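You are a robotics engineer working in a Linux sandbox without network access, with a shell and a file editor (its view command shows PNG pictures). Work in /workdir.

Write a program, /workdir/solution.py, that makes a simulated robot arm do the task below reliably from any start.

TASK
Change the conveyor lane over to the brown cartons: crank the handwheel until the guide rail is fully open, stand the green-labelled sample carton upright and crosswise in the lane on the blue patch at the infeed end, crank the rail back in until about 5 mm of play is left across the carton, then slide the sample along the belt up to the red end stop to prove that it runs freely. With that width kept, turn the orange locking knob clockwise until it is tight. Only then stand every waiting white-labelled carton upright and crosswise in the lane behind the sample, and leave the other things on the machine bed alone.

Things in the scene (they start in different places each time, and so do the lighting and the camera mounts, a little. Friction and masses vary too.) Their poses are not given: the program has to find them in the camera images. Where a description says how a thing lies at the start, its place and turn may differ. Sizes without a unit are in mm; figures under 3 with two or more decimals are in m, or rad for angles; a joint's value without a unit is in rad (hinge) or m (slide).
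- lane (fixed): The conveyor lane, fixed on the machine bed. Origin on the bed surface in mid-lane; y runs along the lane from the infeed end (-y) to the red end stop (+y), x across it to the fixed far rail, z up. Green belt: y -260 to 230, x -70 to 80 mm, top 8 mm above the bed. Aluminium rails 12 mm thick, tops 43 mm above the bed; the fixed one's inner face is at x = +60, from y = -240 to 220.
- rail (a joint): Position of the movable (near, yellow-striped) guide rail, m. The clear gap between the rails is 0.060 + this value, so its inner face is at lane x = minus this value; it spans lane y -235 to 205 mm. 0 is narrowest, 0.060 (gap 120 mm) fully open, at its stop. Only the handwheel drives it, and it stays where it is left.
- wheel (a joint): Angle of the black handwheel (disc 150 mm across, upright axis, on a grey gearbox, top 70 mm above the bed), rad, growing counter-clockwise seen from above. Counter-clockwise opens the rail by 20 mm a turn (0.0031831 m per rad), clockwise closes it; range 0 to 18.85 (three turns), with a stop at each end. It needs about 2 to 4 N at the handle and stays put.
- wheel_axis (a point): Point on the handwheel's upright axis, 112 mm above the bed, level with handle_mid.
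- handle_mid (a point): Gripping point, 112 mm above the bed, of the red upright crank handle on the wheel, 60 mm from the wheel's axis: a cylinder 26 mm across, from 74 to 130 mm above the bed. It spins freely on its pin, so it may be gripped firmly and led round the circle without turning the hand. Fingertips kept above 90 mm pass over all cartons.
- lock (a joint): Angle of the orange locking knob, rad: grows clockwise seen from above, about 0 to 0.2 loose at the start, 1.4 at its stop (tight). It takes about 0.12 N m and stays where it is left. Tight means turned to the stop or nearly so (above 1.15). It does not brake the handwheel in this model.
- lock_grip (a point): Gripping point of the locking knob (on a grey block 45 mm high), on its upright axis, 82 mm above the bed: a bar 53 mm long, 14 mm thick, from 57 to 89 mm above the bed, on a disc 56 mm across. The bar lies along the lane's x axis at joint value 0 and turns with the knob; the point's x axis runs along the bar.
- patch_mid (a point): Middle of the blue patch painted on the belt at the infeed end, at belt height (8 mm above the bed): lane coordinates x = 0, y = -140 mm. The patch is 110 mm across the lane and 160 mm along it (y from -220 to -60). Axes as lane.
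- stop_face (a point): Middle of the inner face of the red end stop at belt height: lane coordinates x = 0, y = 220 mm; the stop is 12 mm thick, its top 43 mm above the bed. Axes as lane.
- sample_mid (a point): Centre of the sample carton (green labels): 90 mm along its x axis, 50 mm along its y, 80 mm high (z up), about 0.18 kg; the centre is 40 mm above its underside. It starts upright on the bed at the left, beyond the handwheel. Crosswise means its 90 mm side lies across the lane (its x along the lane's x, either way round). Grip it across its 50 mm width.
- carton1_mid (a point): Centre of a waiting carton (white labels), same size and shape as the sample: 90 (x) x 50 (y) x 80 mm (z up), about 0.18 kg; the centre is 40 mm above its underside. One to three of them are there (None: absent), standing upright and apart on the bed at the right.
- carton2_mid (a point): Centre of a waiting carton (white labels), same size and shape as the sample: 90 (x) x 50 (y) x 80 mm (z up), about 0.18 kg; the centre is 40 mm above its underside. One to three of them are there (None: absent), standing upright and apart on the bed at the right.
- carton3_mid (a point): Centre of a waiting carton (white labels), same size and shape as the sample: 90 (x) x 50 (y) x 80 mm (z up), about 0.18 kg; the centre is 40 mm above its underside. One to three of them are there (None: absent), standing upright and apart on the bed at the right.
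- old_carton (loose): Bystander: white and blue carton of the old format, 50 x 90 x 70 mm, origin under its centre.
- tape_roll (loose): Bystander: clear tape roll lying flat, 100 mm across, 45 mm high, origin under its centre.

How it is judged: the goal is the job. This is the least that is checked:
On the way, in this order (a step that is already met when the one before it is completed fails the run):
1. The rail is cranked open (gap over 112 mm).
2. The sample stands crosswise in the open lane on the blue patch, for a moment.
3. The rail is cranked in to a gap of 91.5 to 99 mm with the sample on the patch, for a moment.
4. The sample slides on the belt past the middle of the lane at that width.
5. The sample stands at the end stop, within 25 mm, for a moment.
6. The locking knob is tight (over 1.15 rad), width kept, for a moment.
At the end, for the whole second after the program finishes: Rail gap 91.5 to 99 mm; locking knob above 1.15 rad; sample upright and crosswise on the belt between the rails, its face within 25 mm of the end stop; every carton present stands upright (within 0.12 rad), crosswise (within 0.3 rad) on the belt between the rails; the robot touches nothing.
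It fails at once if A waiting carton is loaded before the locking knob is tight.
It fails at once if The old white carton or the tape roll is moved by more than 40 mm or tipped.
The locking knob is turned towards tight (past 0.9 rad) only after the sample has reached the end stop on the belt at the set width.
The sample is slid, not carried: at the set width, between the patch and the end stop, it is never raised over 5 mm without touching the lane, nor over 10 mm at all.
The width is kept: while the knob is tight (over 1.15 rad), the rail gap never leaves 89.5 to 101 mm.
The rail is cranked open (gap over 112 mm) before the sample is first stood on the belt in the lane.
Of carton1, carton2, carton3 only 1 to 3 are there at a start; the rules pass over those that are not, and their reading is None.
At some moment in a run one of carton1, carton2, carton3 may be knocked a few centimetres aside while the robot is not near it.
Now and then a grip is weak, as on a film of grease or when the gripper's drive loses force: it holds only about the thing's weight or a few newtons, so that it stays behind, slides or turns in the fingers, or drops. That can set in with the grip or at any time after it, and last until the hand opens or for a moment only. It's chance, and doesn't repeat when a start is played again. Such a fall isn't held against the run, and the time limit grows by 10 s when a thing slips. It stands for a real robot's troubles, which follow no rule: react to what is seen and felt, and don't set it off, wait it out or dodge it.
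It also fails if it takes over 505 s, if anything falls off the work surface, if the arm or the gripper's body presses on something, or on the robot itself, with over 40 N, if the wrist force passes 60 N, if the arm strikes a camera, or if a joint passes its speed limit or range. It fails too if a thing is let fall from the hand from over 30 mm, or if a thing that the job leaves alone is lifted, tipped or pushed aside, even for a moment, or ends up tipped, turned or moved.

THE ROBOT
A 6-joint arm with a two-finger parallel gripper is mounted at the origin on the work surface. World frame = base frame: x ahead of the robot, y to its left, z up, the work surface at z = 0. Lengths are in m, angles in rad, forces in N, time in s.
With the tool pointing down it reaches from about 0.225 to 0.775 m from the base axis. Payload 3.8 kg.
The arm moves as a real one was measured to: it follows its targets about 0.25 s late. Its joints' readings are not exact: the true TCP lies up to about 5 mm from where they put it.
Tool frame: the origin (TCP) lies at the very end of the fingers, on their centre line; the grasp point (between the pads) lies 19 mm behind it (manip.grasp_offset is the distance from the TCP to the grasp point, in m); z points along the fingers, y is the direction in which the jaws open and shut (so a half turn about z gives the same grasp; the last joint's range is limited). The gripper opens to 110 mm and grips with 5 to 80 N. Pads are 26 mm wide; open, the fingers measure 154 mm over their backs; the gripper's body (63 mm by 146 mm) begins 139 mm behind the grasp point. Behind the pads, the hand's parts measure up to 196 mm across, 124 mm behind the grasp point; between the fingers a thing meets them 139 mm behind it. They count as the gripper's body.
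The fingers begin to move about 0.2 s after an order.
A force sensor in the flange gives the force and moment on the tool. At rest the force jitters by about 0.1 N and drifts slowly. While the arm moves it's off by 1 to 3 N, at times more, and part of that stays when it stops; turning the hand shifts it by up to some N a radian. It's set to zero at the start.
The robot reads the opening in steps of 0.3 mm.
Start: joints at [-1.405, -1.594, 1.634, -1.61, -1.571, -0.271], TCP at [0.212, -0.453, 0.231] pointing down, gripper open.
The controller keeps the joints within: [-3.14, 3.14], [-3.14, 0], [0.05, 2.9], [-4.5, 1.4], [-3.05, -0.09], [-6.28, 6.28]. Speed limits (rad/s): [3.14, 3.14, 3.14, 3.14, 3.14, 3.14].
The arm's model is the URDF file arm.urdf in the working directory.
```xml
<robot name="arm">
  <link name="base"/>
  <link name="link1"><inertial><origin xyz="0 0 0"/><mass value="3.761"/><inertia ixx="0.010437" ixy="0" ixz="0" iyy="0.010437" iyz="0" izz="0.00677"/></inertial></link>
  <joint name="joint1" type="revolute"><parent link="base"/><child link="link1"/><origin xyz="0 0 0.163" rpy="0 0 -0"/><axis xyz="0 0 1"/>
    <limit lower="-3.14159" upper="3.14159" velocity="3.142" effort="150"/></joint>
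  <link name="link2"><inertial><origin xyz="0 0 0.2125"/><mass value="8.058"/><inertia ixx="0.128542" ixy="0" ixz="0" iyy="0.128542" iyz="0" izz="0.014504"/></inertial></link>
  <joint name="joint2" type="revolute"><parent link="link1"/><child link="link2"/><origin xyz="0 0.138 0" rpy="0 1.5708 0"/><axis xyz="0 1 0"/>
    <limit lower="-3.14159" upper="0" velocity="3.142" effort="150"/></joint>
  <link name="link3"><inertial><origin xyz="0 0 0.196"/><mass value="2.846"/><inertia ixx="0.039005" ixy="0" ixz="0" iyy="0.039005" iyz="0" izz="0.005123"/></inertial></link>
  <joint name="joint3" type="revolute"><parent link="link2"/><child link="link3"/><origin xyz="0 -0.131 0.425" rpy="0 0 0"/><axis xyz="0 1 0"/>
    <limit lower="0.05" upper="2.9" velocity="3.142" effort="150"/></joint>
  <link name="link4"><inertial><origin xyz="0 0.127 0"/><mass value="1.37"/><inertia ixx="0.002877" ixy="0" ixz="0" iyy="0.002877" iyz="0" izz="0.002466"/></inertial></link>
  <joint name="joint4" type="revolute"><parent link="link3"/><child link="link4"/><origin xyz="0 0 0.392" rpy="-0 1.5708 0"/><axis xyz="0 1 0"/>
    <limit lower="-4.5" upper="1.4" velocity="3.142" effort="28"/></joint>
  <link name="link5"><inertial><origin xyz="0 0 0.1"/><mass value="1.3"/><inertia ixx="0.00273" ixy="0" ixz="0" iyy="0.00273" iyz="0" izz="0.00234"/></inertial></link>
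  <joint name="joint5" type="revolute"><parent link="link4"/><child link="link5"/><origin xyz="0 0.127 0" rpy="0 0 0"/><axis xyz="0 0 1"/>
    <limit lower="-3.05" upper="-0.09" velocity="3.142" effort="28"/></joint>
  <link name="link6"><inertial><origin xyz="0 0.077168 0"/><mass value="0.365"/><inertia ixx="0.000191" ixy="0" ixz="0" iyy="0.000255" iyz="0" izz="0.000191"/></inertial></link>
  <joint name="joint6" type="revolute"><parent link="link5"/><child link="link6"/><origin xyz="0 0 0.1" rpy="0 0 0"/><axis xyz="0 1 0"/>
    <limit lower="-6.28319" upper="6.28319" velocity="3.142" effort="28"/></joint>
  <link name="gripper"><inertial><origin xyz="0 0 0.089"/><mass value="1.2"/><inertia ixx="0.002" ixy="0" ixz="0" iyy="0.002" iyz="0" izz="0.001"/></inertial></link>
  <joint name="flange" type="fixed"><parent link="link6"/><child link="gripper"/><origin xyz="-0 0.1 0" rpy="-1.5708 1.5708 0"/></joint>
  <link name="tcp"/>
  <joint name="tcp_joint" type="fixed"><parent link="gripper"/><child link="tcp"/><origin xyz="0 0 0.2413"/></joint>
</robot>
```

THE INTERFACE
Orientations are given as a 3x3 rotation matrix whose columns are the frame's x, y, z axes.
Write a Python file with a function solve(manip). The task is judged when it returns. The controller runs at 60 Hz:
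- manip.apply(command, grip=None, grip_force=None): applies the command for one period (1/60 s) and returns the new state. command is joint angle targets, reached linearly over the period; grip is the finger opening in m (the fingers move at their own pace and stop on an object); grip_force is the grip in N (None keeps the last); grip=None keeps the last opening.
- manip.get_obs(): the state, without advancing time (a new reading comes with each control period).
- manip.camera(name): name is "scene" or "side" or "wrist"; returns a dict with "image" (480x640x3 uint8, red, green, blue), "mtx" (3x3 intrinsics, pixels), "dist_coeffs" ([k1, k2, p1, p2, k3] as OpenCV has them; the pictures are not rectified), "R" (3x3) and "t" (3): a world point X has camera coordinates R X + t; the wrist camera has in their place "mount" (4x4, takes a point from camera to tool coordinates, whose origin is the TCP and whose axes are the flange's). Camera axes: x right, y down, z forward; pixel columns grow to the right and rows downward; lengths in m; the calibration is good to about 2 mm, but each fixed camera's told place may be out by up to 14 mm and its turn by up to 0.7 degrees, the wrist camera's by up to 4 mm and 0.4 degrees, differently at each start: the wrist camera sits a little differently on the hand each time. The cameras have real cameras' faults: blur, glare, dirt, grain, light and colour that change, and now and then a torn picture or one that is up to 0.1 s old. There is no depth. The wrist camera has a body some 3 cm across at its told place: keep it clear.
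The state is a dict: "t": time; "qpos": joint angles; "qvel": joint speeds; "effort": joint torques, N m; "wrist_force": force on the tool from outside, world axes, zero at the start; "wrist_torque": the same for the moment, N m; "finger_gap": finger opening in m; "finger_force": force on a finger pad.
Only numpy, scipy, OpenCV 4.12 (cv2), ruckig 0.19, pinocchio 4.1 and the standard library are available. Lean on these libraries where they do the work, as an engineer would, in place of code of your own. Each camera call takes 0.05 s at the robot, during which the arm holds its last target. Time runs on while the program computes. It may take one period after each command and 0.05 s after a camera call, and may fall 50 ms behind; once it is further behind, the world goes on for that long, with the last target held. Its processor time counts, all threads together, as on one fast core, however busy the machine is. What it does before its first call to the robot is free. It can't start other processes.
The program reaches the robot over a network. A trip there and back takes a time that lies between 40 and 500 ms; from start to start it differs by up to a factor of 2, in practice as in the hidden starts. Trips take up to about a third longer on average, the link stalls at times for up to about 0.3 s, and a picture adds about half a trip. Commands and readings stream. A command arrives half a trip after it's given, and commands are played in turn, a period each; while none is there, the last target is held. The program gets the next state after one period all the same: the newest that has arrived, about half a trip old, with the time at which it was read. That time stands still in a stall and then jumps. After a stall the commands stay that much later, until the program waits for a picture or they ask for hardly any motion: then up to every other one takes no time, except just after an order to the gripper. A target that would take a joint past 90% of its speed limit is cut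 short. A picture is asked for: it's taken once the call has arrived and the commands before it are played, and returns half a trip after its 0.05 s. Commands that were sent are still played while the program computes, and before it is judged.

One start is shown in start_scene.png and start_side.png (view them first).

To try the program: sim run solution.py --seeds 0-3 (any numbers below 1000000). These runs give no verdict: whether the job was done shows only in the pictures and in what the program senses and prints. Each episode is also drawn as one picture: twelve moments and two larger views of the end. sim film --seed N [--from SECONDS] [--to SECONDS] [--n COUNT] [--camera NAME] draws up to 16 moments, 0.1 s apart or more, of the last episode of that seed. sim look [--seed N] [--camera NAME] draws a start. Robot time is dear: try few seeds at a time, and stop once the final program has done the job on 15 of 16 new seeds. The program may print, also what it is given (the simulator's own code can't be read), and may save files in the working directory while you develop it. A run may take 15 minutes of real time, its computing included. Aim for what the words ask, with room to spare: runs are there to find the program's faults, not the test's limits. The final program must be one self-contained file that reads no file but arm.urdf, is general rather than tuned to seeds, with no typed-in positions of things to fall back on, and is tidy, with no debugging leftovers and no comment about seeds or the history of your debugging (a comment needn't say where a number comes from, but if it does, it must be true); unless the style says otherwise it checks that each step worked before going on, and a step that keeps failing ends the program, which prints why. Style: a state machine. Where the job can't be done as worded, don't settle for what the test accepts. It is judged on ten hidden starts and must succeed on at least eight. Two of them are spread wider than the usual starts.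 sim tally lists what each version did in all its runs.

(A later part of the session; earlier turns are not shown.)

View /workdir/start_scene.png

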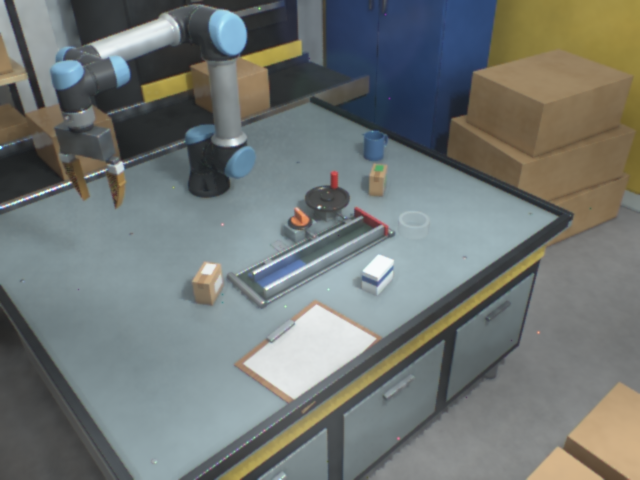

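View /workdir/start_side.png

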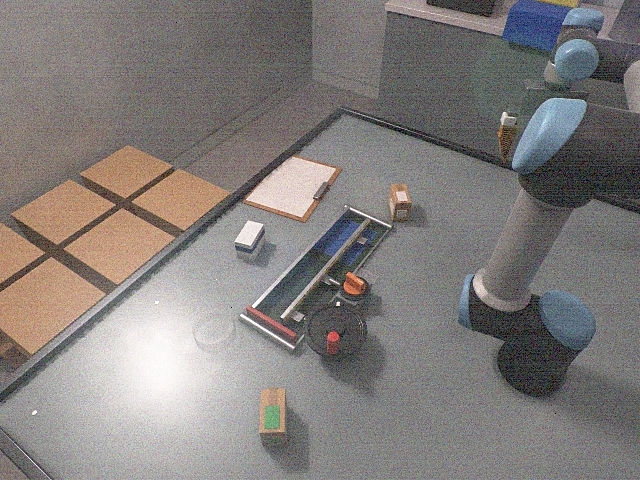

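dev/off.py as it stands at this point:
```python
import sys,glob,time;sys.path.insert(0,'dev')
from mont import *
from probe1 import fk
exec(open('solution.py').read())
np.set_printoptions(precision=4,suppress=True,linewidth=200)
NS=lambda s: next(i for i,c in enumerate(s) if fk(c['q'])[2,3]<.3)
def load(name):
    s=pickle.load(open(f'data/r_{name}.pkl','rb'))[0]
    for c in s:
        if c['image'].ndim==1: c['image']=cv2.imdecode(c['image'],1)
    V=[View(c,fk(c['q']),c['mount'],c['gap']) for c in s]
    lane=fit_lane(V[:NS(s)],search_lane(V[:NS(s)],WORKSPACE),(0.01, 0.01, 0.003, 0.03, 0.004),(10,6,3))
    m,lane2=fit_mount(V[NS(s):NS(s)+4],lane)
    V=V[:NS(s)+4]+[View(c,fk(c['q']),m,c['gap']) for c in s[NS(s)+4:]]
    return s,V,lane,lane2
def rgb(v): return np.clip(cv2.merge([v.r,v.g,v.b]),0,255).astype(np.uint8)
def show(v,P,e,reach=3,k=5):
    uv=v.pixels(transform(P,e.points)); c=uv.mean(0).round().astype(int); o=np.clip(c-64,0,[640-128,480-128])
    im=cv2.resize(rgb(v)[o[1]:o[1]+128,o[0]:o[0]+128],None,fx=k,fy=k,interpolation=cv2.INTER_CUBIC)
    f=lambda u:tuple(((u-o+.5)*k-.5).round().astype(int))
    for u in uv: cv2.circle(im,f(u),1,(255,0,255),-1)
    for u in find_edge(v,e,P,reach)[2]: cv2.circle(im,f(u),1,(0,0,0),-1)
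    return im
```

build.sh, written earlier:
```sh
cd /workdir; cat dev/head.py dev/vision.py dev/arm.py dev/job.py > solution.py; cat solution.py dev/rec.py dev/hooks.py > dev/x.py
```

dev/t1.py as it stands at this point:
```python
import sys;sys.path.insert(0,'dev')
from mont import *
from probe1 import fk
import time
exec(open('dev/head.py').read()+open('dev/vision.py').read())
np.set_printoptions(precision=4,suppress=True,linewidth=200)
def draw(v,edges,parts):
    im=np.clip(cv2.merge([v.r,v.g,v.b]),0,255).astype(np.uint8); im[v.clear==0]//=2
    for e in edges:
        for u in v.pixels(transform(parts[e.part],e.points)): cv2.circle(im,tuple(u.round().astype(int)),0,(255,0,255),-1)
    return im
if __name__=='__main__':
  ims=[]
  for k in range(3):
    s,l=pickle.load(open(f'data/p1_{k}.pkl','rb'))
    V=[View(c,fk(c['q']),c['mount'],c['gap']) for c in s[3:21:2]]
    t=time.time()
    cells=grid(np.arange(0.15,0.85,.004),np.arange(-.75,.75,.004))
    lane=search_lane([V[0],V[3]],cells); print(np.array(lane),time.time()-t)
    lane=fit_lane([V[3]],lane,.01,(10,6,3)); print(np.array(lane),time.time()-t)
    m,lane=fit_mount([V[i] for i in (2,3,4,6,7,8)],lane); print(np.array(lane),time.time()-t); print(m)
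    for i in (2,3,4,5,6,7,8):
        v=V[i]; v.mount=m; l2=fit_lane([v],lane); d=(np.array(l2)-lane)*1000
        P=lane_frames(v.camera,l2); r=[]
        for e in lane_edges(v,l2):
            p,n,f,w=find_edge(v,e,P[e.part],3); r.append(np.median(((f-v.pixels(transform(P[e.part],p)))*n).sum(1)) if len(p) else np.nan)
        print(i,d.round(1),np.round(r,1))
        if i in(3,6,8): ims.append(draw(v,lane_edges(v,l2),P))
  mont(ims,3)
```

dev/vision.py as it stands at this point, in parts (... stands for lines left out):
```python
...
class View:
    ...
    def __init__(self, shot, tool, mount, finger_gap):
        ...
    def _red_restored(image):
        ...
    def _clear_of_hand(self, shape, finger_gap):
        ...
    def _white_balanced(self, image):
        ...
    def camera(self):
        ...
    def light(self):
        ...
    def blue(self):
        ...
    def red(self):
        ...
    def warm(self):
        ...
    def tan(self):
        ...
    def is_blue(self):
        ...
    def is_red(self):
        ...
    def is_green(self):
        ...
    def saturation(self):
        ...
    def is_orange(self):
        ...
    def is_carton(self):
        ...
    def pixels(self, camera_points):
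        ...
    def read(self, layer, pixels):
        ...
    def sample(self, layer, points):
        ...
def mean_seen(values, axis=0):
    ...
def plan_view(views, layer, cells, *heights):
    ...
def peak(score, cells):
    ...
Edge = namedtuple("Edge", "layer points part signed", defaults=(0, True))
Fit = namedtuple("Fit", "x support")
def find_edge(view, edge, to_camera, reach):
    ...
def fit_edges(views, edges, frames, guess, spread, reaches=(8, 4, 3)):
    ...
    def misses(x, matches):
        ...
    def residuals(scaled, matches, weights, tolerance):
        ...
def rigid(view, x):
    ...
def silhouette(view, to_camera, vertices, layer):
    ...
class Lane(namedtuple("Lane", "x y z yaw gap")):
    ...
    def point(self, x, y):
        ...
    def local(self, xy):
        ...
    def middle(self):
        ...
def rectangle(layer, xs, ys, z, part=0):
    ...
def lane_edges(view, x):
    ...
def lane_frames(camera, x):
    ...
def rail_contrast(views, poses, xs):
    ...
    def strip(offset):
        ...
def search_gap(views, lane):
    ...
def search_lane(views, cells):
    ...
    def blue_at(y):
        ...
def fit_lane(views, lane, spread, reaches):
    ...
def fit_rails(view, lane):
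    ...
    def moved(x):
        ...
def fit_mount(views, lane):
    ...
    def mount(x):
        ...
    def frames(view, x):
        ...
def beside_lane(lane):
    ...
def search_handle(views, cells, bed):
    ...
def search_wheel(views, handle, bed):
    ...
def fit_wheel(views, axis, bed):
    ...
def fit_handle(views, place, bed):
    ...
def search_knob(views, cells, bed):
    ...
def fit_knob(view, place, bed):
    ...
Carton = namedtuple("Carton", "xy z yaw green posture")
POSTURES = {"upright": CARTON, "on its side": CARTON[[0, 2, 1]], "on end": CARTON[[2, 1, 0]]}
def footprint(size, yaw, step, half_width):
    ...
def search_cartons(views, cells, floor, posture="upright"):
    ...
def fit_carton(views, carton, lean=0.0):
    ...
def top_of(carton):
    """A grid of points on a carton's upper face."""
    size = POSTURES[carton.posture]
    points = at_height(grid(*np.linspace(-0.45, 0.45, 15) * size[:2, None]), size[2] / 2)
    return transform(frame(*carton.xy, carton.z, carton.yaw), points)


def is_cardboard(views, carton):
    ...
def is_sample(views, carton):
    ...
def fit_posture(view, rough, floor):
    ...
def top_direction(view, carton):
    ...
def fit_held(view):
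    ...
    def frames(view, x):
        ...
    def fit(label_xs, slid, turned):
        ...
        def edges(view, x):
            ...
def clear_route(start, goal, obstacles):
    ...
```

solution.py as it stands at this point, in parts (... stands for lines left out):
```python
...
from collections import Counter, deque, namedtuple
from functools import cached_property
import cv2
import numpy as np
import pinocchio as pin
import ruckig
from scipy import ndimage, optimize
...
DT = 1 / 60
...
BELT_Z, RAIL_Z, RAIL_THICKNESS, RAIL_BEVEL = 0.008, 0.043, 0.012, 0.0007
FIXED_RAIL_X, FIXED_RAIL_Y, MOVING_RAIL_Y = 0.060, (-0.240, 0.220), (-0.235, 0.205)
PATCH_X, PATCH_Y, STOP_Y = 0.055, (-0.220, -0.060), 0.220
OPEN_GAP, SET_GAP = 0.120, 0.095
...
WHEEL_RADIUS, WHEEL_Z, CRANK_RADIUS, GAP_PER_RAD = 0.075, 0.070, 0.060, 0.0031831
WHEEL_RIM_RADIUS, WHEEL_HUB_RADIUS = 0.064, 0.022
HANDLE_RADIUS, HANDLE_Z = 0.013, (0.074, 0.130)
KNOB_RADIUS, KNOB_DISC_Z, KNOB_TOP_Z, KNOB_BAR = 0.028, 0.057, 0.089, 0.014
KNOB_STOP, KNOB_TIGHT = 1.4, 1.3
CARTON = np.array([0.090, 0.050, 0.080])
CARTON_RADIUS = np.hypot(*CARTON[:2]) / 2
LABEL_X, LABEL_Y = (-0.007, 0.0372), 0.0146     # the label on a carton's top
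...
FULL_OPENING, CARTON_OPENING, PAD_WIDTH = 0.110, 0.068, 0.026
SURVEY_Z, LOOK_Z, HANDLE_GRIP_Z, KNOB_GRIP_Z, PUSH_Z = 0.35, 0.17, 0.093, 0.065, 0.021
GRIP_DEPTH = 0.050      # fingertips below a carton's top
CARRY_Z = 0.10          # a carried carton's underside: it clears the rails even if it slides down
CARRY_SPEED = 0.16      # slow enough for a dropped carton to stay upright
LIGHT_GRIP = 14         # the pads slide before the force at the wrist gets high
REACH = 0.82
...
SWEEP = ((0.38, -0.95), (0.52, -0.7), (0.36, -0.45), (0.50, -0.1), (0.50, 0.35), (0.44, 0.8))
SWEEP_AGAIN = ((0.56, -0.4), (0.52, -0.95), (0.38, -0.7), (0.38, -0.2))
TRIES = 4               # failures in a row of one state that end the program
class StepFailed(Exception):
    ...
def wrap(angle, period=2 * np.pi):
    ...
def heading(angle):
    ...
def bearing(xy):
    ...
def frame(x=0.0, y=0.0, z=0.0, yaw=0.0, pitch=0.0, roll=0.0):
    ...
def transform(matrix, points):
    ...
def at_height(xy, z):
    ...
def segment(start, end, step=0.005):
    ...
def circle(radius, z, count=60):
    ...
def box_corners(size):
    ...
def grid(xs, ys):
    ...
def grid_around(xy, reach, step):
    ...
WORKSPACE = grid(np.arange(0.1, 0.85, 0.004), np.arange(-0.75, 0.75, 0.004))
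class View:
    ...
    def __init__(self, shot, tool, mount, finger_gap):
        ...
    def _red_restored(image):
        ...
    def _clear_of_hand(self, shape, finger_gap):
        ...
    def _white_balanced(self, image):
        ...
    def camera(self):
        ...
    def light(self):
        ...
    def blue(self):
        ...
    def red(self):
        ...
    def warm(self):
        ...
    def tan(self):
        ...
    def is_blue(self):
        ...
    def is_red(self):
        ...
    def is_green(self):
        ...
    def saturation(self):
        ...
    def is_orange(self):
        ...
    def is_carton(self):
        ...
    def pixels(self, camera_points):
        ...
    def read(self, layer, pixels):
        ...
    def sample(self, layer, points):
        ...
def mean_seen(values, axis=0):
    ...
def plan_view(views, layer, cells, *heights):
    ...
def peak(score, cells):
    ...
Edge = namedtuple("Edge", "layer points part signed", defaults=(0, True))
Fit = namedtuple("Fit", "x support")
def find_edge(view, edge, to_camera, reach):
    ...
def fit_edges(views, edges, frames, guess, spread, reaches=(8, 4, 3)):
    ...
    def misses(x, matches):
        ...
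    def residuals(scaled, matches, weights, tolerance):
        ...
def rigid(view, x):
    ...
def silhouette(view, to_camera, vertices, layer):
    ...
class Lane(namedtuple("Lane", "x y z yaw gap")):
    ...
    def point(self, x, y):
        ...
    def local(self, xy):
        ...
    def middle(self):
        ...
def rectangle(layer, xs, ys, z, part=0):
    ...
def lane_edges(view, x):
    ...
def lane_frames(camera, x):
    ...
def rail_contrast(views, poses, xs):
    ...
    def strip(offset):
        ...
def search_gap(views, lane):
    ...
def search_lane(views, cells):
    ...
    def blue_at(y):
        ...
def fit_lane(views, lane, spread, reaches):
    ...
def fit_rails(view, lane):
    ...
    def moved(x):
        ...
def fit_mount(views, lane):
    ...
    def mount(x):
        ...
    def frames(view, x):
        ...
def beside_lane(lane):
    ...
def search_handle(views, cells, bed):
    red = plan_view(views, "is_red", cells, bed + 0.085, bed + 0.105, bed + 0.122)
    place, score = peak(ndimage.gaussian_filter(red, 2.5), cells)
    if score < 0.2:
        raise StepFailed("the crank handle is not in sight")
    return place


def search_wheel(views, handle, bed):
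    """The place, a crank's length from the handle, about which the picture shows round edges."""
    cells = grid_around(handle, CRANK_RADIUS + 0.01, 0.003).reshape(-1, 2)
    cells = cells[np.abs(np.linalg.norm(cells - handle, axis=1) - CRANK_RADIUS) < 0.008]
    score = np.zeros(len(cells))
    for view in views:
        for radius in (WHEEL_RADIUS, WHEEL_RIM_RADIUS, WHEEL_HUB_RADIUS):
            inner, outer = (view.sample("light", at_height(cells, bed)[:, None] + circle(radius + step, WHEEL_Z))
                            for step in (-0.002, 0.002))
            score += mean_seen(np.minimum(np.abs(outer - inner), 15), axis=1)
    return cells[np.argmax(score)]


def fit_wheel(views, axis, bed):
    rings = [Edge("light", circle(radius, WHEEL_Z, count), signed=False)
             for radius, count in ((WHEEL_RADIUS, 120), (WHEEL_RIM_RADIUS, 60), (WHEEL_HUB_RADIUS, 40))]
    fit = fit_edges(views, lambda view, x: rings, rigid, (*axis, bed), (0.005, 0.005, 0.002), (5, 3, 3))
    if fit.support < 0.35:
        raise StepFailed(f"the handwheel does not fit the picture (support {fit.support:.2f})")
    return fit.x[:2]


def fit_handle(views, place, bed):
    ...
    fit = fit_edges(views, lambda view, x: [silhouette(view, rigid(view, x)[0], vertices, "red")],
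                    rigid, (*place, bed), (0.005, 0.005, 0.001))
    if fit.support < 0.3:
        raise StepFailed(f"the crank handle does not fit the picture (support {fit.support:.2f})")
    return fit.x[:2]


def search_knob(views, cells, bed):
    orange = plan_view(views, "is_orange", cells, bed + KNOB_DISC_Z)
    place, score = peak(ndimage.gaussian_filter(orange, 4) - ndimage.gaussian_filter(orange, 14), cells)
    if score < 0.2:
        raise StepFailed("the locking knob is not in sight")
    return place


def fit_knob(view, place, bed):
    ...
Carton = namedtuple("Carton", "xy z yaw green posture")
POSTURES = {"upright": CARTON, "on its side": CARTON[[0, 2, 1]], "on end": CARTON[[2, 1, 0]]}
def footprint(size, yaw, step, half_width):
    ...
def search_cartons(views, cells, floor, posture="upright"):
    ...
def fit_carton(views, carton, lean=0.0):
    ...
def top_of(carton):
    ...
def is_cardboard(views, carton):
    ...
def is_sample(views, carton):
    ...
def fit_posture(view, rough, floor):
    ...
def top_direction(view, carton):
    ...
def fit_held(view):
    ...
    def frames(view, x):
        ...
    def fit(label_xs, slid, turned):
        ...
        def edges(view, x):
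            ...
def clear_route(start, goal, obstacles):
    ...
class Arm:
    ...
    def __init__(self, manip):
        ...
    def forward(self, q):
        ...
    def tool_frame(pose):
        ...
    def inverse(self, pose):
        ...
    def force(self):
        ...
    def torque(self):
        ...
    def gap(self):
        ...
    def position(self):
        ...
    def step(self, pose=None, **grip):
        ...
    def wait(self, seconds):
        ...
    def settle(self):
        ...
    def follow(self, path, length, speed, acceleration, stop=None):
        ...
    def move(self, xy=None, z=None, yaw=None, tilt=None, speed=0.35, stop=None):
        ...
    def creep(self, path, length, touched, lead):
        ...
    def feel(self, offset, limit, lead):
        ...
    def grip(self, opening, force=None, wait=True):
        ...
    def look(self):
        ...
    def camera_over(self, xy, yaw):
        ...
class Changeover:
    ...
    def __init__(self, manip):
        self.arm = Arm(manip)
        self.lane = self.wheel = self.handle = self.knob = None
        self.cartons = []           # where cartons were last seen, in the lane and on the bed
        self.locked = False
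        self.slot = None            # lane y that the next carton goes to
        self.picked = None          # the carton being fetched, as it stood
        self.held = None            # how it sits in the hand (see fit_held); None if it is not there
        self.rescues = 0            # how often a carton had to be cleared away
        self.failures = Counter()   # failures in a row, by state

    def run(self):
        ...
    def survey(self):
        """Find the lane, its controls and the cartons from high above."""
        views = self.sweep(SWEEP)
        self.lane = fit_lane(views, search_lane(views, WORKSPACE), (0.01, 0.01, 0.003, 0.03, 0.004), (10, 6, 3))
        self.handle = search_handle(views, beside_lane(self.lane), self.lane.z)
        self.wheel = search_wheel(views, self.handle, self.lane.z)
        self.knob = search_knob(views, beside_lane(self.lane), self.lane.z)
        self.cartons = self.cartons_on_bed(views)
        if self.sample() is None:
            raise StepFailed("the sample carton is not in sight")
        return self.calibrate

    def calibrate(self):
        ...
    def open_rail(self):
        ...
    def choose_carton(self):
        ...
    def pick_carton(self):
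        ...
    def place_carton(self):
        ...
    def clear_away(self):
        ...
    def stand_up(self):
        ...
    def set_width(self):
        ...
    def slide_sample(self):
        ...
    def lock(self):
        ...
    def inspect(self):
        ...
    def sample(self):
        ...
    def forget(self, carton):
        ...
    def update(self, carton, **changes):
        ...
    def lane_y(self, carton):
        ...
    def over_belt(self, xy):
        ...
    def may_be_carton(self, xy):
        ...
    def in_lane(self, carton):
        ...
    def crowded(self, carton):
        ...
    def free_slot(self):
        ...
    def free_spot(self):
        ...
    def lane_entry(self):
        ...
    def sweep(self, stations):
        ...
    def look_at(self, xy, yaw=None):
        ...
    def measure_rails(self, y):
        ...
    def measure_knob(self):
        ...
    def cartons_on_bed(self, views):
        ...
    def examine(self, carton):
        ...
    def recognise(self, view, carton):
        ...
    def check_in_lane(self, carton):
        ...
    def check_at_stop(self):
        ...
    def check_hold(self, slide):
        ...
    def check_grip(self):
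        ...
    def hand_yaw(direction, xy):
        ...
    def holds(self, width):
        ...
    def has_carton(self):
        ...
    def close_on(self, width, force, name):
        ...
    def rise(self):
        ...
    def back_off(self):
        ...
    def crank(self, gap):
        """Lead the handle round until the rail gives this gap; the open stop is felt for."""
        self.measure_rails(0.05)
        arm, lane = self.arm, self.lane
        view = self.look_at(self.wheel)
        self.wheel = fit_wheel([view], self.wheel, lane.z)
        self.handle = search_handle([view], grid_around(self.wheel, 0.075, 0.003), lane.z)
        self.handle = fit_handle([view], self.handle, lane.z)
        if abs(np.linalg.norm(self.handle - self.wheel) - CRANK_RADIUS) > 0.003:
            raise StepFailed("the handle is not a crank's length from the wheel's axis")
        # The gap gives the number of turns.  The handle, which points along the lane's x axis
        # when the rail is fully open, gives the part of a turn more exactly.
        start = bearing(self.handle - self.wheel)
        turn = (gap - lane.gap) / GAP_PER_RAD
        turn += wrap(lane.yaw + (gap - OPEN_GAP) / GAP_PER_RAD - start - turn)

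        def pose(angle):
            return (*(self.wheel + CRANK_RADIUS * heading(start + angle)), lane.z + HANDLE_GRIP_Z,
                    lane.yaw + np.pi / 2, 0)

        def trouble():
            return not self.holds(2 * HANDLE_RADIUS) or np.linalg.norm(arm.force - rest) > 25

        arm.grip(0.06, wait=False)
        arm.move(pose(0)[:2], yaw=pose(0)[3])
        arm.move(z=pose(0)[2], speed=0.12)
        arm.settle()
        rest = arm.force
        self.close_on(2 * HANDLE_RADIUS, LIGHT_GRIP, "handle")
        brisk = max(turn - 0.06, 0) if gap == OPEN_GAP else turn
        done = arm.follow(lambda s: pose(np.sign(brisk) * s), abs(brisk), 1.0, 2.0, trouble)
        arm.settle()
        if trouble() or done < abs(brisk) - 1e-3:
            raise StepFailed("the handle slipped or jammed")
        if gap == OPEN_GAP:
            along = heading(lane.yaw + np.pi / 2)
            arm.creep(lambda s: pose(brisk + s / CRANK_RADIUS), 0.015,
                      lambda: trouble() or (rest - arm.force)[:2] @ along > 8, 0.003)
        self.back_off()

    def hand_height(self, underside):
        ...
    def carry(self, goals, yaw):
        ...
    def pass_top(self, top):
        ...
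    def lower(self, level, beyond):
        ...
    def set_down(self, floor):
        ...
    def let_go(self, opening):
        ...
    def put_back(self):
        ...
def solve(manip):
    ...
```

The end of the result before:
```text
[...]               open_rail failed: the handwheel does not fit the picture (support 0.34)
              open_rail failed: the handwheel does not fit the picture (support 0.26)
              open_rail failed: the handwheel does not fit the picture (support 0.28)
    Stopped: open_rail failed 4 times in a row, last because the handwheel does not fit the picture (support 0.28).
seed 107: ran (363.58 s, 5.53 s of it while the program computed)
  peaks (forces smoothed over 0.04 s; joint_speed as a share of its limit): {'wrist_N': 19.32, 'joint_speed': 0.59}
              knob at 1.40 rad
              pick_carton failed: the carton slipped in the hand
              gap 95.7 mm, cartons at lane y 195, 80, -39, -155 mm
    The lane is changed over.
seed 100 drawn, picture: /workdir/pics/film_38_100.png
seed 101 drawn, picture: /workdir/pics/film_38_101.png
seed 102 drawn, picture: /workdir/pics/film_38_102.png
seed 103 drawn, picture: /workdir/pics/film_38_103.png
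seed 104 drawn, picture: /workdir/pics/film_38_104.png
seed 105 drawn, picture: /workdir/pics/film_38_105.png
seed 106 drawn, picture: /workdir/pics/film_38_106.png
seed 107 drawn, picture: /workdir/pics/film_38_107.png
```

```bash
cd /workdir; sim run dev/x.py --seeds 100,103,106 | grep -E "^seed|saved" ; cat > dev/t10.py <<'E'
from off import *
ims=[]
for n in sys.argv[1:]:
    s,V,l0,lane=load(n); k=NS(s); B=beside_lane(l0); h=search_handle(V[:k],B,l0.z); w=search_wheel(V[:k],h,l0.z); print(n,l0.local(h),l0.local(w))
    v=V[k+5]; im=rgb(v)
    for c,col in ((w,(255,0,255)),):
        for r in (.075,.064,.022):
            for u in v.pixels(transform(rigid(v,(*c,lane.z))[0],circle(r,.07))): cv2.circle(im,tuple(u.round().astype(int)),0,col,-1)
    ims+=[im[:380],rgb(V[3])[:380],rgb(V[4])[:380]]
mont(ims,3)
E
python3 dev/t10.py $(ls -t data | head -3 | sed 's/r_//;s/.pkl//')
```

View /workdir/m.png

```text
seed 100: ran (47.66 s, 1.57 s of it while the program computed)
    saved data/r_25c4d9.pkl
seed 103: ran (49.61 s, 1.64 s of it while the program computed)
    saved data/r_77b0a9.pkl
seed 106: ran (52.04 s, 1.52 s of it while the program computed)
    saved data/r_6d4473.pkl
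seed 100 drawn, picture: /workdir/pics/film_41_100.png
seed 103 drawn, picture: /workdir/pics/film_41_103.png
seed 106 drawn, picture: /workdir/pics/film_41_106.png
77b0a9 [-0.165  0.113] [-0.1105  0.0738]
6d4473 [-0.135  0.107] [-0.0999  0.052 ]
25c4d9 [-0.135  0.11 ] [-0.094   0.0572]
```

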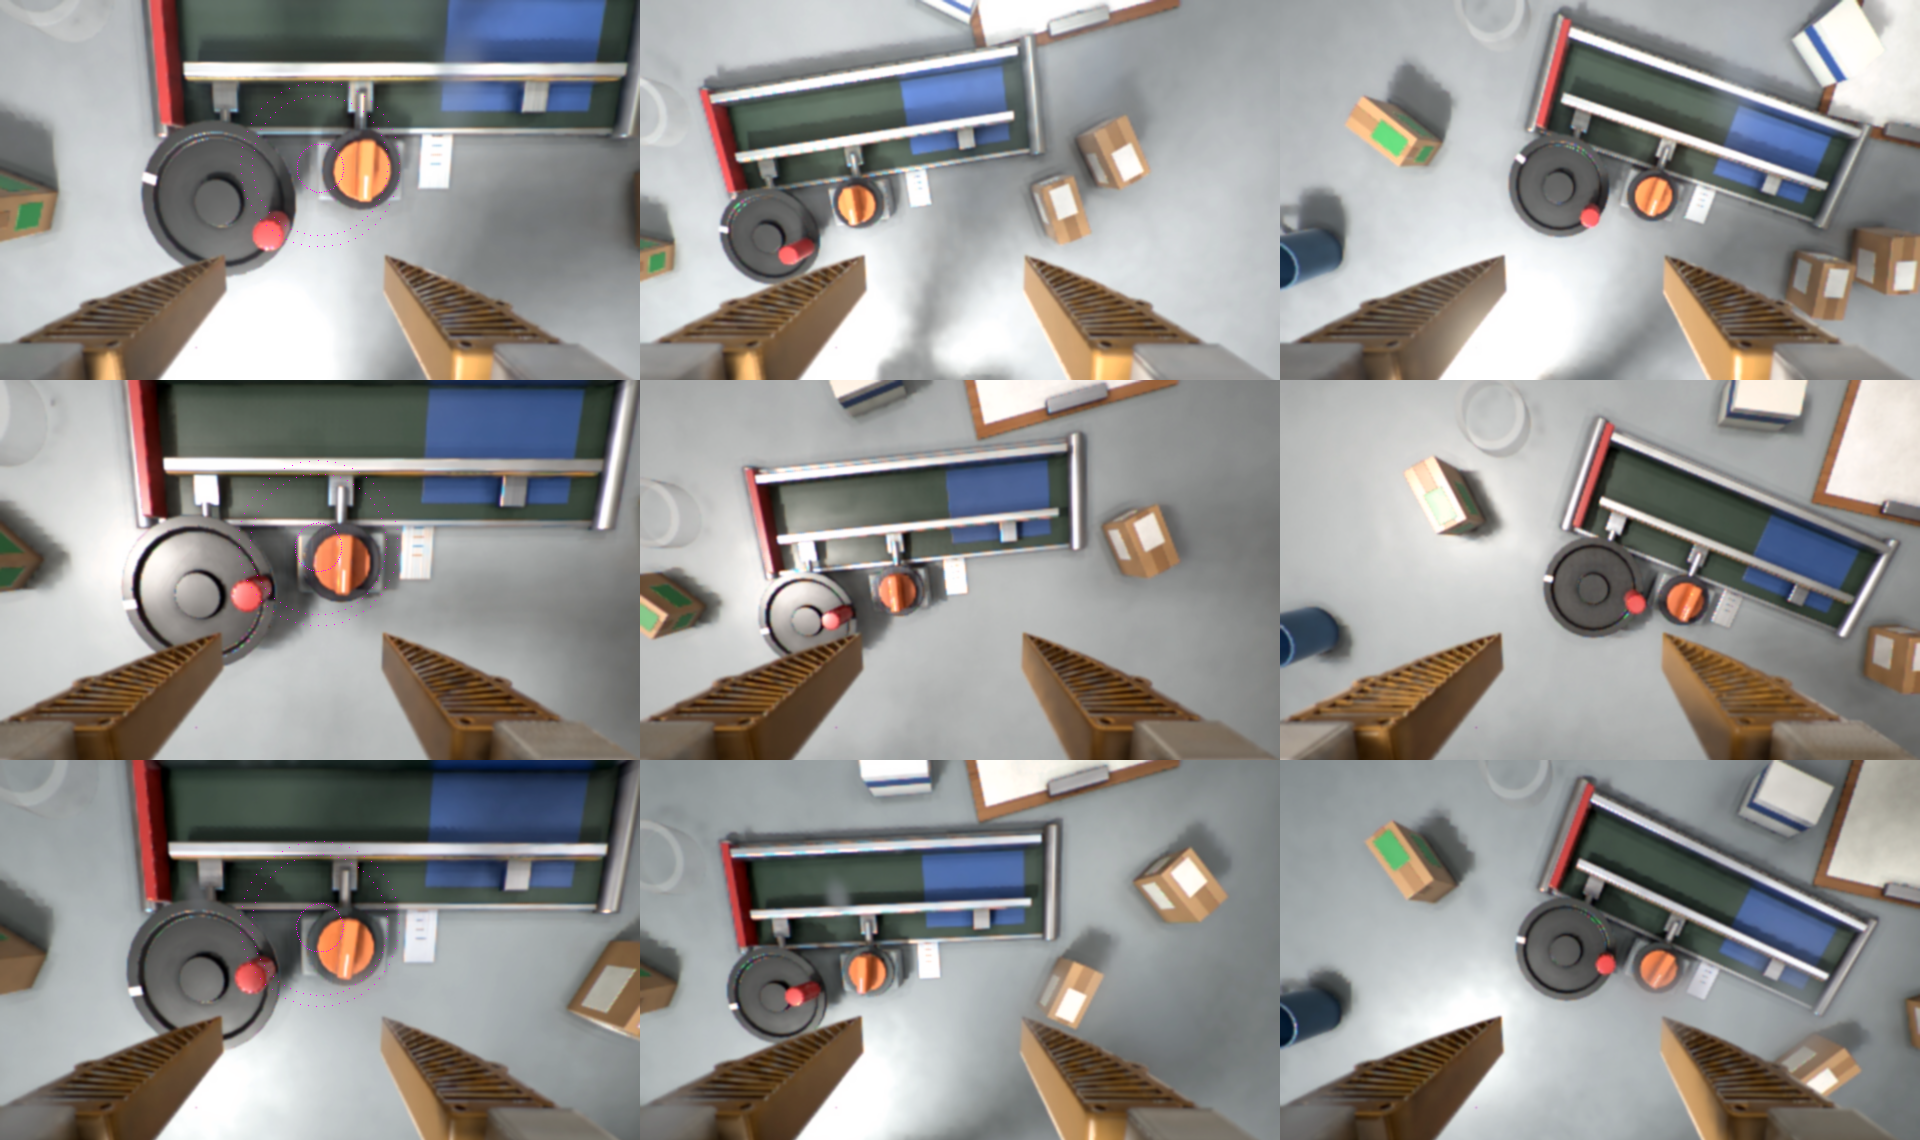

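```bash
cd /workdir; python3 - <<'E'
def sub(s,a,b):
    assert s.count(a)==1,(s.count(a),a); return s.replace(a,b)
s=open('dev/vision.py').read()
a=s.index("def search_wheel"); b=s.index("def fit_wheel")
s=s[:a]+'''def search_wheel(views, handle, knob, bed):
    """The place, a crank's length from the handle and clear of the knob, that edges run round."""
    cells = grid_around(handle, CRANK_RADIUS + 0.01, 0.002).reshape(-1, 2)
    cells = cells[(np.abs(np.linalg.norm(cells - handle, axis=1) - CRANK_RADIUS) < 0.008)
                  & (np.linalg.norm(cells - knob, axis=1) > WHEEL_RADIUS + KNOB_RADIUS)]

    def contrast(view, first, second):
        first, second = (view.sample("light", at_height(cells, bed)[:, None] + ring) for ring in (first, second))
        return np.nansum(np.minimum(np.abs(first - second), 15), axis=1)

    score = np.zeros(len(cells))
    for view in views:
        for radius in (WHEEL_RADIUS, WHEEL_RIM_RADIUS, WHEEL_HUB_RADIUS):
            ring = circle(radius, WHEEL_Z)
            score += contrast(view, circle(radius - 0.002, WHEEL_Z), circle(radius + 0.002, WHEEL_Z))
            score -= contrast(view, ring, transform(frame(yaw=0.004 / radius), ring))
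    return cells[np.argmax(score)]


'''+s[b:]
open('dev/vision.py','w').write(s)
j=open('dev/job.py').read()
j=sub(j,'''        self.handle = search_handle(views, beside_lane(self.lane), self.lane.z)
        self.wheel = search_wheel(views, self.handle, self.lane.z)
        self.knob = search_knob(views, beside_lane(self.lane), self.lane.z)
''','''        self.knob = search_knob(views, beside_lane(self.lane), self.lane.z)
        handle = search_handle(views, beside_lane(self.lane), self.lane.z)
        self.wheel = search_wheel(views, handle, self.knob, self.lane.z)
''')
j=sub(j,'''        self.wheel = fit_wheel([view], self.wheel, lane.z)
        self.handle = search_handle([view], grid_around(self.wheel, 0.075, 0.003), lane.z)
        self.handle = fit_handle([view], self.handle, lane.z)
        if abs(np.linalg.norm(self.handle - self.wheel)''','''        handle = fit_handle([view], search_handle([view], grid_around(self.wheel, 0.075, 0.003), lane.z), lane.z)
        self.wheel = fit_wheel([view], search_wheel([view], handle, self.knob, lane.z), lane.z)
        if abs(np.linalg.norm(handle - self.wheel)''')
j=j.replace("bearing(self.handle - self.wheel)","bearing(handle - self.wheel)").replace("self.wheel = self.handle = self.knob","self.wheel = self.knob")
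assert "self.handle" not in j
open('dev/job.py','w').write(j)
E
sh dev/build.sh; cat > dev/t11.py <<'E'
from off import *
import off
src=open('solution.py').read()
def variant(name,a,b):
    i=src.index('def '+name); t=src[i:src.index('\n\n\n',i)]; assert a in t; g=dict(vars(off)); exec(t.replace(a,b),g); return g[name]
sw=variant('search_wheel','return cells[np.argmax(score)]','p=cells[np.argmax(score)]; return p,round(score[np.linalg.norm(cells-p,axis=1)>.02].max()/score.max(),2)')
sk=variant('search_knob','    if score < 0.2:','    S=ndimage.gaussian_filter(orange, 4) - ndimage.gaussian_filter(orange, 14); return place,round(float(score),2),round(float(S[np.linalg.norm(cells-place,axis=-1)>.05].max()),2)\n    if 0:')
sh=variant('search_handle','    if score < 0.2:','    S=ndimage.gaussian_filter(red, 2.5); return place,round(float(score),2),round(float(S[np.linalg.norm(cells-place,axis=-1)>.035].max()),2)\n    if 0:')
fe=off.fit_edges; sup=[]
def spy(*a,**k):
    r=fe(*a,**k); sup.append(round(float(r.support),2)); return r
off.fit_edges=spy
for f in sorted(glob.glob('data/r_*.pkl')):
    n=f[7:-4]; del sup[:]
    if n in('0c37dd','d7d312'): continue
    s,V,l0,lane=load(n); k=NS(s); B=beside_lane(l0)
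    kn,*a=sk(V[:k],B,l0.z); h,*b=sh(V[:k],B,l0.z); w,c=sw(V[:k],h,kn,l0.z); out=[]
    for v,cc in list(zip(V,s))[k+4:]:
        if cc['gap']<.1 or v.tool[2,3]>.25: continue
        p=v.camera[:2,3]
        try:
            if np.linalg.norm(p-w)<.015:
                h2,*b2=sh([v],grid_around(w,.075,.003),lane.z); h2=fit_handle([v],h2,lane.z); w2,c2=sw([v],h2,kn,lane.z); w2=fit_wheel([v],w2,lane.z)
                out.append(f'W{b2}{c2} s{sup[-2:]} r{1000*np.linalg.norm(h2-w2):.1f}')
            elif np.linalg.norm(p-kn)<.015: fit_knob(v,kn,lane.z); out.append(f'K{sup[-1]}')
        except StepFailed as e: out.append(str(e))
    rs=[]
    for v,cc in list(zip(V,s))[k+4:]:
        x,y=lane.local(v.camera[:2,3])
        if cc['gap']>.1 and v.tool[2,3]<.25 and abs(x-.012)<.016 and abs(y)<.22 and abs(wrap(bearing(v.tool[:,0])-lane.yaw,np.pi))<.02:
            try: fit_rails(v,lane)
            except StepFailed: pass
            rs.append(sup[-1])
    print(n,'lane',sup[:2],'rails',min(rs,default=None),'knob',a,'handle',b,'wheel',l0.local(w).round(3),c,*out)
E
python3 dev/t11.py
```

```text
0a73a1 lane [0.76, 0.94] rails 0.83 knob [0.58, 0.07] handle [0.86, 0.13] wheel [-0.145  0.168] 0.25 W[0.84, 0.08]0.24 s[0.79, 0.86] r59.8
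25c4d9 lane [0.93, 0.95] rails 0.97 knob [0.53, 0.01] handle [0.88, 0.2] wheel [-0.144  0.172] 0.3
2d5866 lane [0.78, 0.89] rails 0.85 knob [0.67, 0.04] handle [0.84, 0.16] wheel [-0.145  0.17 ] 0.21 W[0.84, 0.21]0.19 s[0.82, 0.86] r59.5 W[0.82, 0.34]0.26 s[0.8, 0.9] r60.4 K0.97 K1.0
345676 lane [0.87, 0.96] rails 0.76 knob [0.7, 0.02] handle [0.86, 0.19] wheel [-0.145  0.169] 0.3 W[0.84, 0.29]0.29 s[0.77, 0.9] r60.4 W[0.83, 0.36]0.3 s[0.86, 0.92] r60.4 K0.97 K0.98
3840a6 lane [0.8, 0.94] rails 0.75 knob [0.63, 0.03] handle [0.88, 0.17] wheel [-0.145  0.171] 0.24 W[0.81, 0.3]0.21 s[0.84, 0.88] r60.1 W[0.84, 0.3]0.3 s[0.86, 0.91] r59.9 K0.92 K0.93
3c5acd lane [0.84, 0.94] rails 0.74 knob [0.35, 0.0] handle [0.57, 0.2] wheel [-0.146  0.169] 0.29 W[0.82, 0.17]0.28 s[0.79, 0.83] r60.6 W[0.86, 0.18]0.24 s[0.79, 0.83] r60.3 K0.98 K0.97
3d79b6 lane [0.78, 0.88] rails 0.86 knob [0.67, 0.04] handle [0.84, 0.16] wheel [-0.145  0.17 ] 0.21 W[0.84, 0.27]0.21 s[0.66, 0.86] r60.0 W[0.82, 0.37]0.25 s[0.82, 0.93] r60.5 K0.97 K0.97
3f8041 lane [0.79, 0.94] rails 0.87 knob [0.63, 0.03] handle [0.88, 0.17] wheel [-0.145  0.171] 0.24 W[0.82, 0.3]0.22 s[0.86, 0.88] r60.1 W[0.83, 0.36]0.28 s[0.88, 0.9] r59.9 K0.93 K0.97
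4085bb lane [0.82, 0.95] rails 0.91 knob [0.63, 0.02] handle [0.84, 0.16] wheel [-0.144  0.172] 0.25 W[0.82, 0.3]0.27 s[0.8, 0.9] r60.9 W[0.86, 0.32]0.2 s[0.84, 0.92] r60.8 K0.95 K1.0
491e82 lane [0.96, 0.95] rails 0.98 knob [0.7, 0.2] handle [0.77, 0.17] wheel [-0.145  0.172] 0.21 W[0.81, 0.29]0.26 s[0.82, 0.92] r60.6
5951ed lane [0.75, 0.89] rails 0.85 knob [0.63, 0.09] handle [0.86, 0.23] wheel [-0.145  0.17 ] 0.25 W[0.83, 0.38]0.22 s[0.89, 0.86] r60.3 W[0.82, 0.37]0.21 s[0.77, 0.93] r60.7 K0.92 K0.98
6206a4 lane [0.87, 0.94] rails 0.71 knob [0.4, 0.01] handle [0.85, 0.18] wheel [-0.144  0.169] 0.23 W[0.82, 0.21]0.25 s[0.79, 0.83] r60.3 W[0.84, 0.24]0.25 s[0.79, 0.84] r60.4 K0.95 K0.97
6d4473 lane [0.91, 0.91] rails 0.97 knob [0.65, 0.01] handle [0.85, 0.2] wheel [-0.145  0.169] 0.24
77b0a9 lane [0.82, 0.93] rails 0.86 knob [0.65, 0.0] handle [0.9, 0.19] wheel [-0.147  0.17 ] 0.27 K0.95
787fdb lane [0.88, 0.94] rails 0.74 knob [0.68, 0.08] handle [0.88, 0.17] wheel [-0.144  0.169] 0.27 W[0.85, 0.43]0.32 s[0.8, 0.85] r60.9 W[0.82, 0.41]0.24 s[0.82, 0.9] r60.3 K0.95 K0.92
879f41 lane [0.81, 0.94] rails 0.74 knob [0.7, 0.07] handle [0.89, 0.11] wheel [-0.147  0.17 ] 0.24 W[0.86, 0.3]0.16 s[0.95, 0.88] r60.3 W[0.8, 0.32]0.26 s[0.73, 0.9] r60.2 K0.97 K1.0
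8c8b9c lane [0.9, 0.96] rails 0.81 knob [0.69, 0.02] handle [0.88, 0.21] wheel [-0.144  0.17 ] 0.23 W[0.83, 0.34]0.28 s[0.84, 0.84] r60.3 W[0.82, 0.44]0.2 s[0.89, 0.87] r59.9 K0.97 K1.0
941619 lane [0.7, 0.9] rails 0.71 knob [0.56, 0.0] handle [0.86, 0.22] wheel [-0.144  0.168] 0.42 W[0.82, 0.25]0.25 s[0.93, 0.93] r60.1 W[0.79, 0.33]0.3 s[0.96, 0.9] r60.0 K0.95 K0.87
a4626a lane [0.7, 0.91] rails 0.76 knob [0.56, 0.0] handle [0.86, 0.22] wheel [-0.144  0.168] 0.42 W[0.83, 0.25]0.25 s[0.91, 0.92] r60.2
b764aa lane [0.77, 0.88] rails 0.85 knob [0.67, 0.04] handle [0.84, 0.16] wheel [-0.145  0.17 ] 0.21 W[0.84, 0.29]0.18 s[0.88, 0.87] r60.4 W[0.82, 0.31]0.24 s[0.75, 0.89] r60.3 K1.0 K0.98
c94ed8 lane [0.92, 0.86] rails 0.66 knob [0.61, 0.0] handle [0.85, 0.14] wheel [-0.145  0.169] 0.28 W[0.83, 0.32]0.21 s[0.95, 0.88] r60.2 W[0.86, 0.32]0.26 s[0.71, 0.92] r60.3 K0.93 K0.97
cbc340 lane [0.94, 0.94] rails 0.75 knob [0.69, 0.15] handle [0.79, 0.24] wheel [-0.145  0.172] 0.24 W[0.8, 0.29]0.28 s[0.82, 0.92] r60.8 W[0.79, 0.3]0.28 s[0.8, 0.9] r60.5 K0.98 K0.92
ee8c8f lane [0.93, 0.94] rails 0.8 knob [0.69, 0.04] handle [0.88, 0.24] wheel [-0.145  0.171] 0.22 W[0.83, 0.27]0.17 s[0.84, 0.89] r60.6 W[0.86, 0.26]0.23 s[0.88, 0.9] r60.4 K0.93 K0.98
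f57431 lane [0.76, 0.93] rails 0.84 knob [0.59, 0.07] handle [0.86, 0.13] wheel [-0.145  0.168] 0.25 W[0.85, 0.08]0.23 s[0.82, 0.86] r60.0 W[0.86, 0.12]0.27 s[0.89, 0.9] r60.2 K0.93 K0.93
ffdffa lane [0.83, 0.94] rails 0.81 knob [0.63, 0.02] handle [0.84, 0.16] wheel [-0.144  0.172] 0.25 W[0.81, 0.3]0.27 s[0.82, 0.9] r60.9 W[0.85, 0.26]0.19 s[0.86, 0.94] r60.7 K0.95 K1.0
s15 lane [0.61, 0.93] rails 0.78 knob [0.47, 0.0] handle [0.85, 0.22] wheel [-0.144  0.172] 0.26 W[0.83, 0.35]0.29 s[0.95, 0.9] r60.3 W[0.85, 0.31]0.24 s[0.84, 0.92] r60.3 K0.95 K0.97
```

```bash
cd /workdir; python3 - <<'E'
s=open('dev/vision.py').read(); assert s.count("if fit.support < 0.35:")==1
open('dev/vision.py','w').write(s.replace("if fit.support < 0.35:","if fit.support < 0.5:"))
E
sh dev/build.sh; grep -E "^\s*def " solution.py | sed 's/(.*//' | sort | uniq -d; awk 'length>120' solution.py; sim run solution.py --seeds 200-207 > log6.txt; grep -E "^seed.*\(|peaks|fail|Stop|gap |knob at|met a|no room|changed|clear_away|Error" log6.txt | cut -c1-170
```

```text
    def __init__
    def frames
    def sample
seed 200: ran (308.26 s, 4.93 s of it while the program computed)
  peaks (forces smoothed over 0.04 s; joint_speed as a share of its limit): {'wrist_N': 18.18, 'joint_speed': 0.61}
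              open_rail failed: the crank handle is not in sight
              open_rail failed: the crank handle does not fit the picture (support 0.25)
              knob at 1.40 rad
              gap 96.0 mm, cartons at lane y 196, 81, -34, -149 mm
    The lane is changed over.
seed 201: ran (291.99 s, 4.86 s of it while the program computed)
  peaks (forces smoothed over 0.04 s; joint_speed as a share of its limit): {'wrist_N': 24.63, 'joint_speed': 0.58}
              knob at 1.41 rad
              there is no room for the fingers beside the carton
     192.2 s  clear_away
              gap 95.6 mm, cartons at lane y 195, 79 mm
    The lane is changed over.
seed 202: stopped at 204.96 s: the program stopped with an error, or used up its computing time (204.96 s, 3.54 s of it while the program computed)
  peaks (forces smoothed over 0.04 s; joint_speed as a share of its limit): {'wrist_N': 19.0, 'joint_speed': 0.6}
    KeyError: 'askew'
              knob at 1.36 rad
seed 203: ran (327.72 s, 5.47 s of it while the program computed)
  peaks (forces smoothed over 0.04 s; joint_speed as a share of its limit): {'wrist_N': 16.77, 'joint_speed': 0.58}
              knob at 1.40 rad
              pick_carton failed: the carton fell out of the hand
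              gap 96.0 mm, cartons at lane y 195, 80, -35, -155 mm
    The lane is changed over.
seed 204: stopped at 174.86 s: the program stopped with an error, or used up its computing time (174.86 s, 2.52 s of it while the program computed)
  peaks (forces smoothed over 0.04 s; joint_speed as a share of its limit): {'wrist_N': 17.02, 'joint_speed': 0.59}
    KeyError: 'askew'
              knob at 1.41 rad
seed 205: ran (315.07 s, 4.89 s of it while the program computed)
  peaks (forces smoothed over 0.04 s; joint_speed as a share of its limit): {'wrist_N': 18.15, 'joint_speed': 0.58}
              knob at 1.42 rad
              gap 96.2 mm, cartons at lane y 195, 80, -40, -161 mm
    The lane is changed over.
seed 206: ran (235.35 s, 3.31 s of it while the program computed)
  peaks (forces smoothed over 0.04 s; joint_speed as a share of its limit): {'wrist_N': 18.64, 'joint_speed': 0.59}
              knob at 1.38 rad
              gap 95.5 mm, cartons at lane y 196, 81 mm
    The lane is changed over.
seed 207: ran (283.8 s, 4.36 s of it while the program computed)
  peaks (forces smoothed over 0.04 s; joint_speed as a share of its limit): {'wrist_N': 18.67, 'joint_speed': 0.58}
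              knob at 1.42 rad
              gap 96.2 mm, cartons at lane y 196, 80, -40, -160 mm
    The lane is changed over.
```

```bash
cd /workdir; python3 - <<'E'
s=open('dev/vision.py').read(); a="    size = POSTURES[carton.posture]\n    points"; assert s.count(a)==1
open('dev/vision.py','w').write(s.replace(a,"    size = POSTURES.get(carton.posture, CARTON)\n    points"))
open('dev/hooks.py','a').write("_trace(Changeover,'recognise',lambda s,r:(s.lane.local(r[0].xy),r[0].posture,round(float(r[1]),2)) if r[0] else None)\n")
E
sh dev/build.sh; sim run dev/x.py --seeds 200-202,204 > log7.txt;  grep -E "^seed.*\(|peaks|fail|Stop|gap |met a|no room|changed|clear_away|Error|recogn|saved|crowded T|pick_c" log7.txt | cut -c1-170
```

```text
seed 200: ran (310.58 s, 5.28 s of it while the program computed)
  peaks (forces smoothed over 0.04 s; joint_speed as a share of its limit): {'wrist_N': 18.89, 'joint_speed': 0.61}
              open_rail failed: the crank handle is not in sight
              open_rail failed: the crank handle does not fit the picture (support 0.23)
      72.7 s  pick_carton
                . recognise (array([-0.172 ,  0.4863]), 'upright', 1.0)
     180.1 s  pick_carton
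                . recognise (array([-0.0833, -0.4003]), 'upright', 1.0)
     217.9 s  pick_carton
                . recognise (array([-0.19  , -0.1603]), 'upright', 1.0)
     255.7 s  pick_carton
                . recognise (array([-0.2527, -0.312 ]), 'upright', 1.0)
              gap 96.0 mm, cartons at lane y 196, 81, -34, -149 mm
    The lane is changed over.
    saved data/r_9c4c9d.pkl
seed 201: ran (290.76 s, 4.58 s of it while the program computed)
  peaks (forces smoothed over 0.04 s; joint_speed as a share of its limit): {'wrist_N': 25.25, 'joint_speed': 0.58}
      63.1 s  pick_carton
                . recognise (array([-0.1747,  0.4302]), 'upright', 1.0)
     168.0 s  pick_carton
                . recognise (array([-0.1201, -0.0522]), 'upright', 0.98)
                . recognise (array([-0.1195, -0.0517]), 'upright', 1.0)
                . crowded True
              there is no room for the fingers beside the carton
     192.1 s  clear_away
                . recognise (array([-0.3614, -0.3681]), 'upright', 0.99)
     235.0 s  pick_carton
                . recognise (array([-0.3618, -0.3677]), 'upright', 0.88)
              gap 95.8 mm, cartons at lane y 195, 79 mm
    The lane is changed over.
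    saved data/r_4fef6f.pkl
seed 202: ran (296.45 s, 6.07 s of it while the program computed)
  peaks (forces smoothed over 0.04 s; joint_speed as a share of its limit): {'wrist_N': 20.88, 'joint_speed': 0.6}
      63.1 s  pick_carton
                . recognise (array([-0.0948,  0.471 ]), 'upright', 1.0)
     164.9 s  pick_carton
                . recognise (array([-0.0608, -0.5083]), 'upright', 1.0)
     202.3 s  pick_carton
                . recognise (array([-0.1716, -0.1022]), 'upright', 0.65)
                . recognise (array([-0.1709, -0.1035]), 'upright', 0.99)
     240.7 s  pick_carton
                . recognise (array([-0.2094, -0.4043]), 'upright', 1.0)
              gap 96.4 mm, cartons at lane y 196, 81, -34, -149 mm
    The lane is changed over.
    saved data/r_063654.pkl
seed 204: ran (314.57 s, 5.82 s of it while the program computed)
  peaks (forces smoothed over 0.04 s; joint_speed as a share of its limit): {'wrist_N': 17.81, 'joint_speed': 0.58}
      66.6 s  pick_carton
                . recognise (array([-0.1477,  0.3614]), 'upright', 1.0)
              pick_carton failed: the carton fell out of the hand
      79.0 s  pick_carton
                . recognise (array([-0.148 ,  0.3609]), 'upright', 1.0)
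     183.0 s  pick_carton
                . recognise (array([-0.0288, -0.4441]), 'upright', 0.81)
                . recognise (array([-0.029 , -0.4433]), 'upright', 1.0)
     221.3 s  pick_carton
                . recognise (array([-0.2262, -0.27  ]), 'upright', 1.0)
     258.0 s  pick_carton
                . recognise (array([-0.1592, -0.0974]), 'upright', 1.0)
              gap 96.0 mm, cartons at lane y 195, 80, -39, -154 mm
    The lane is changed over.
    saved data/r_508eb0.pkl
```

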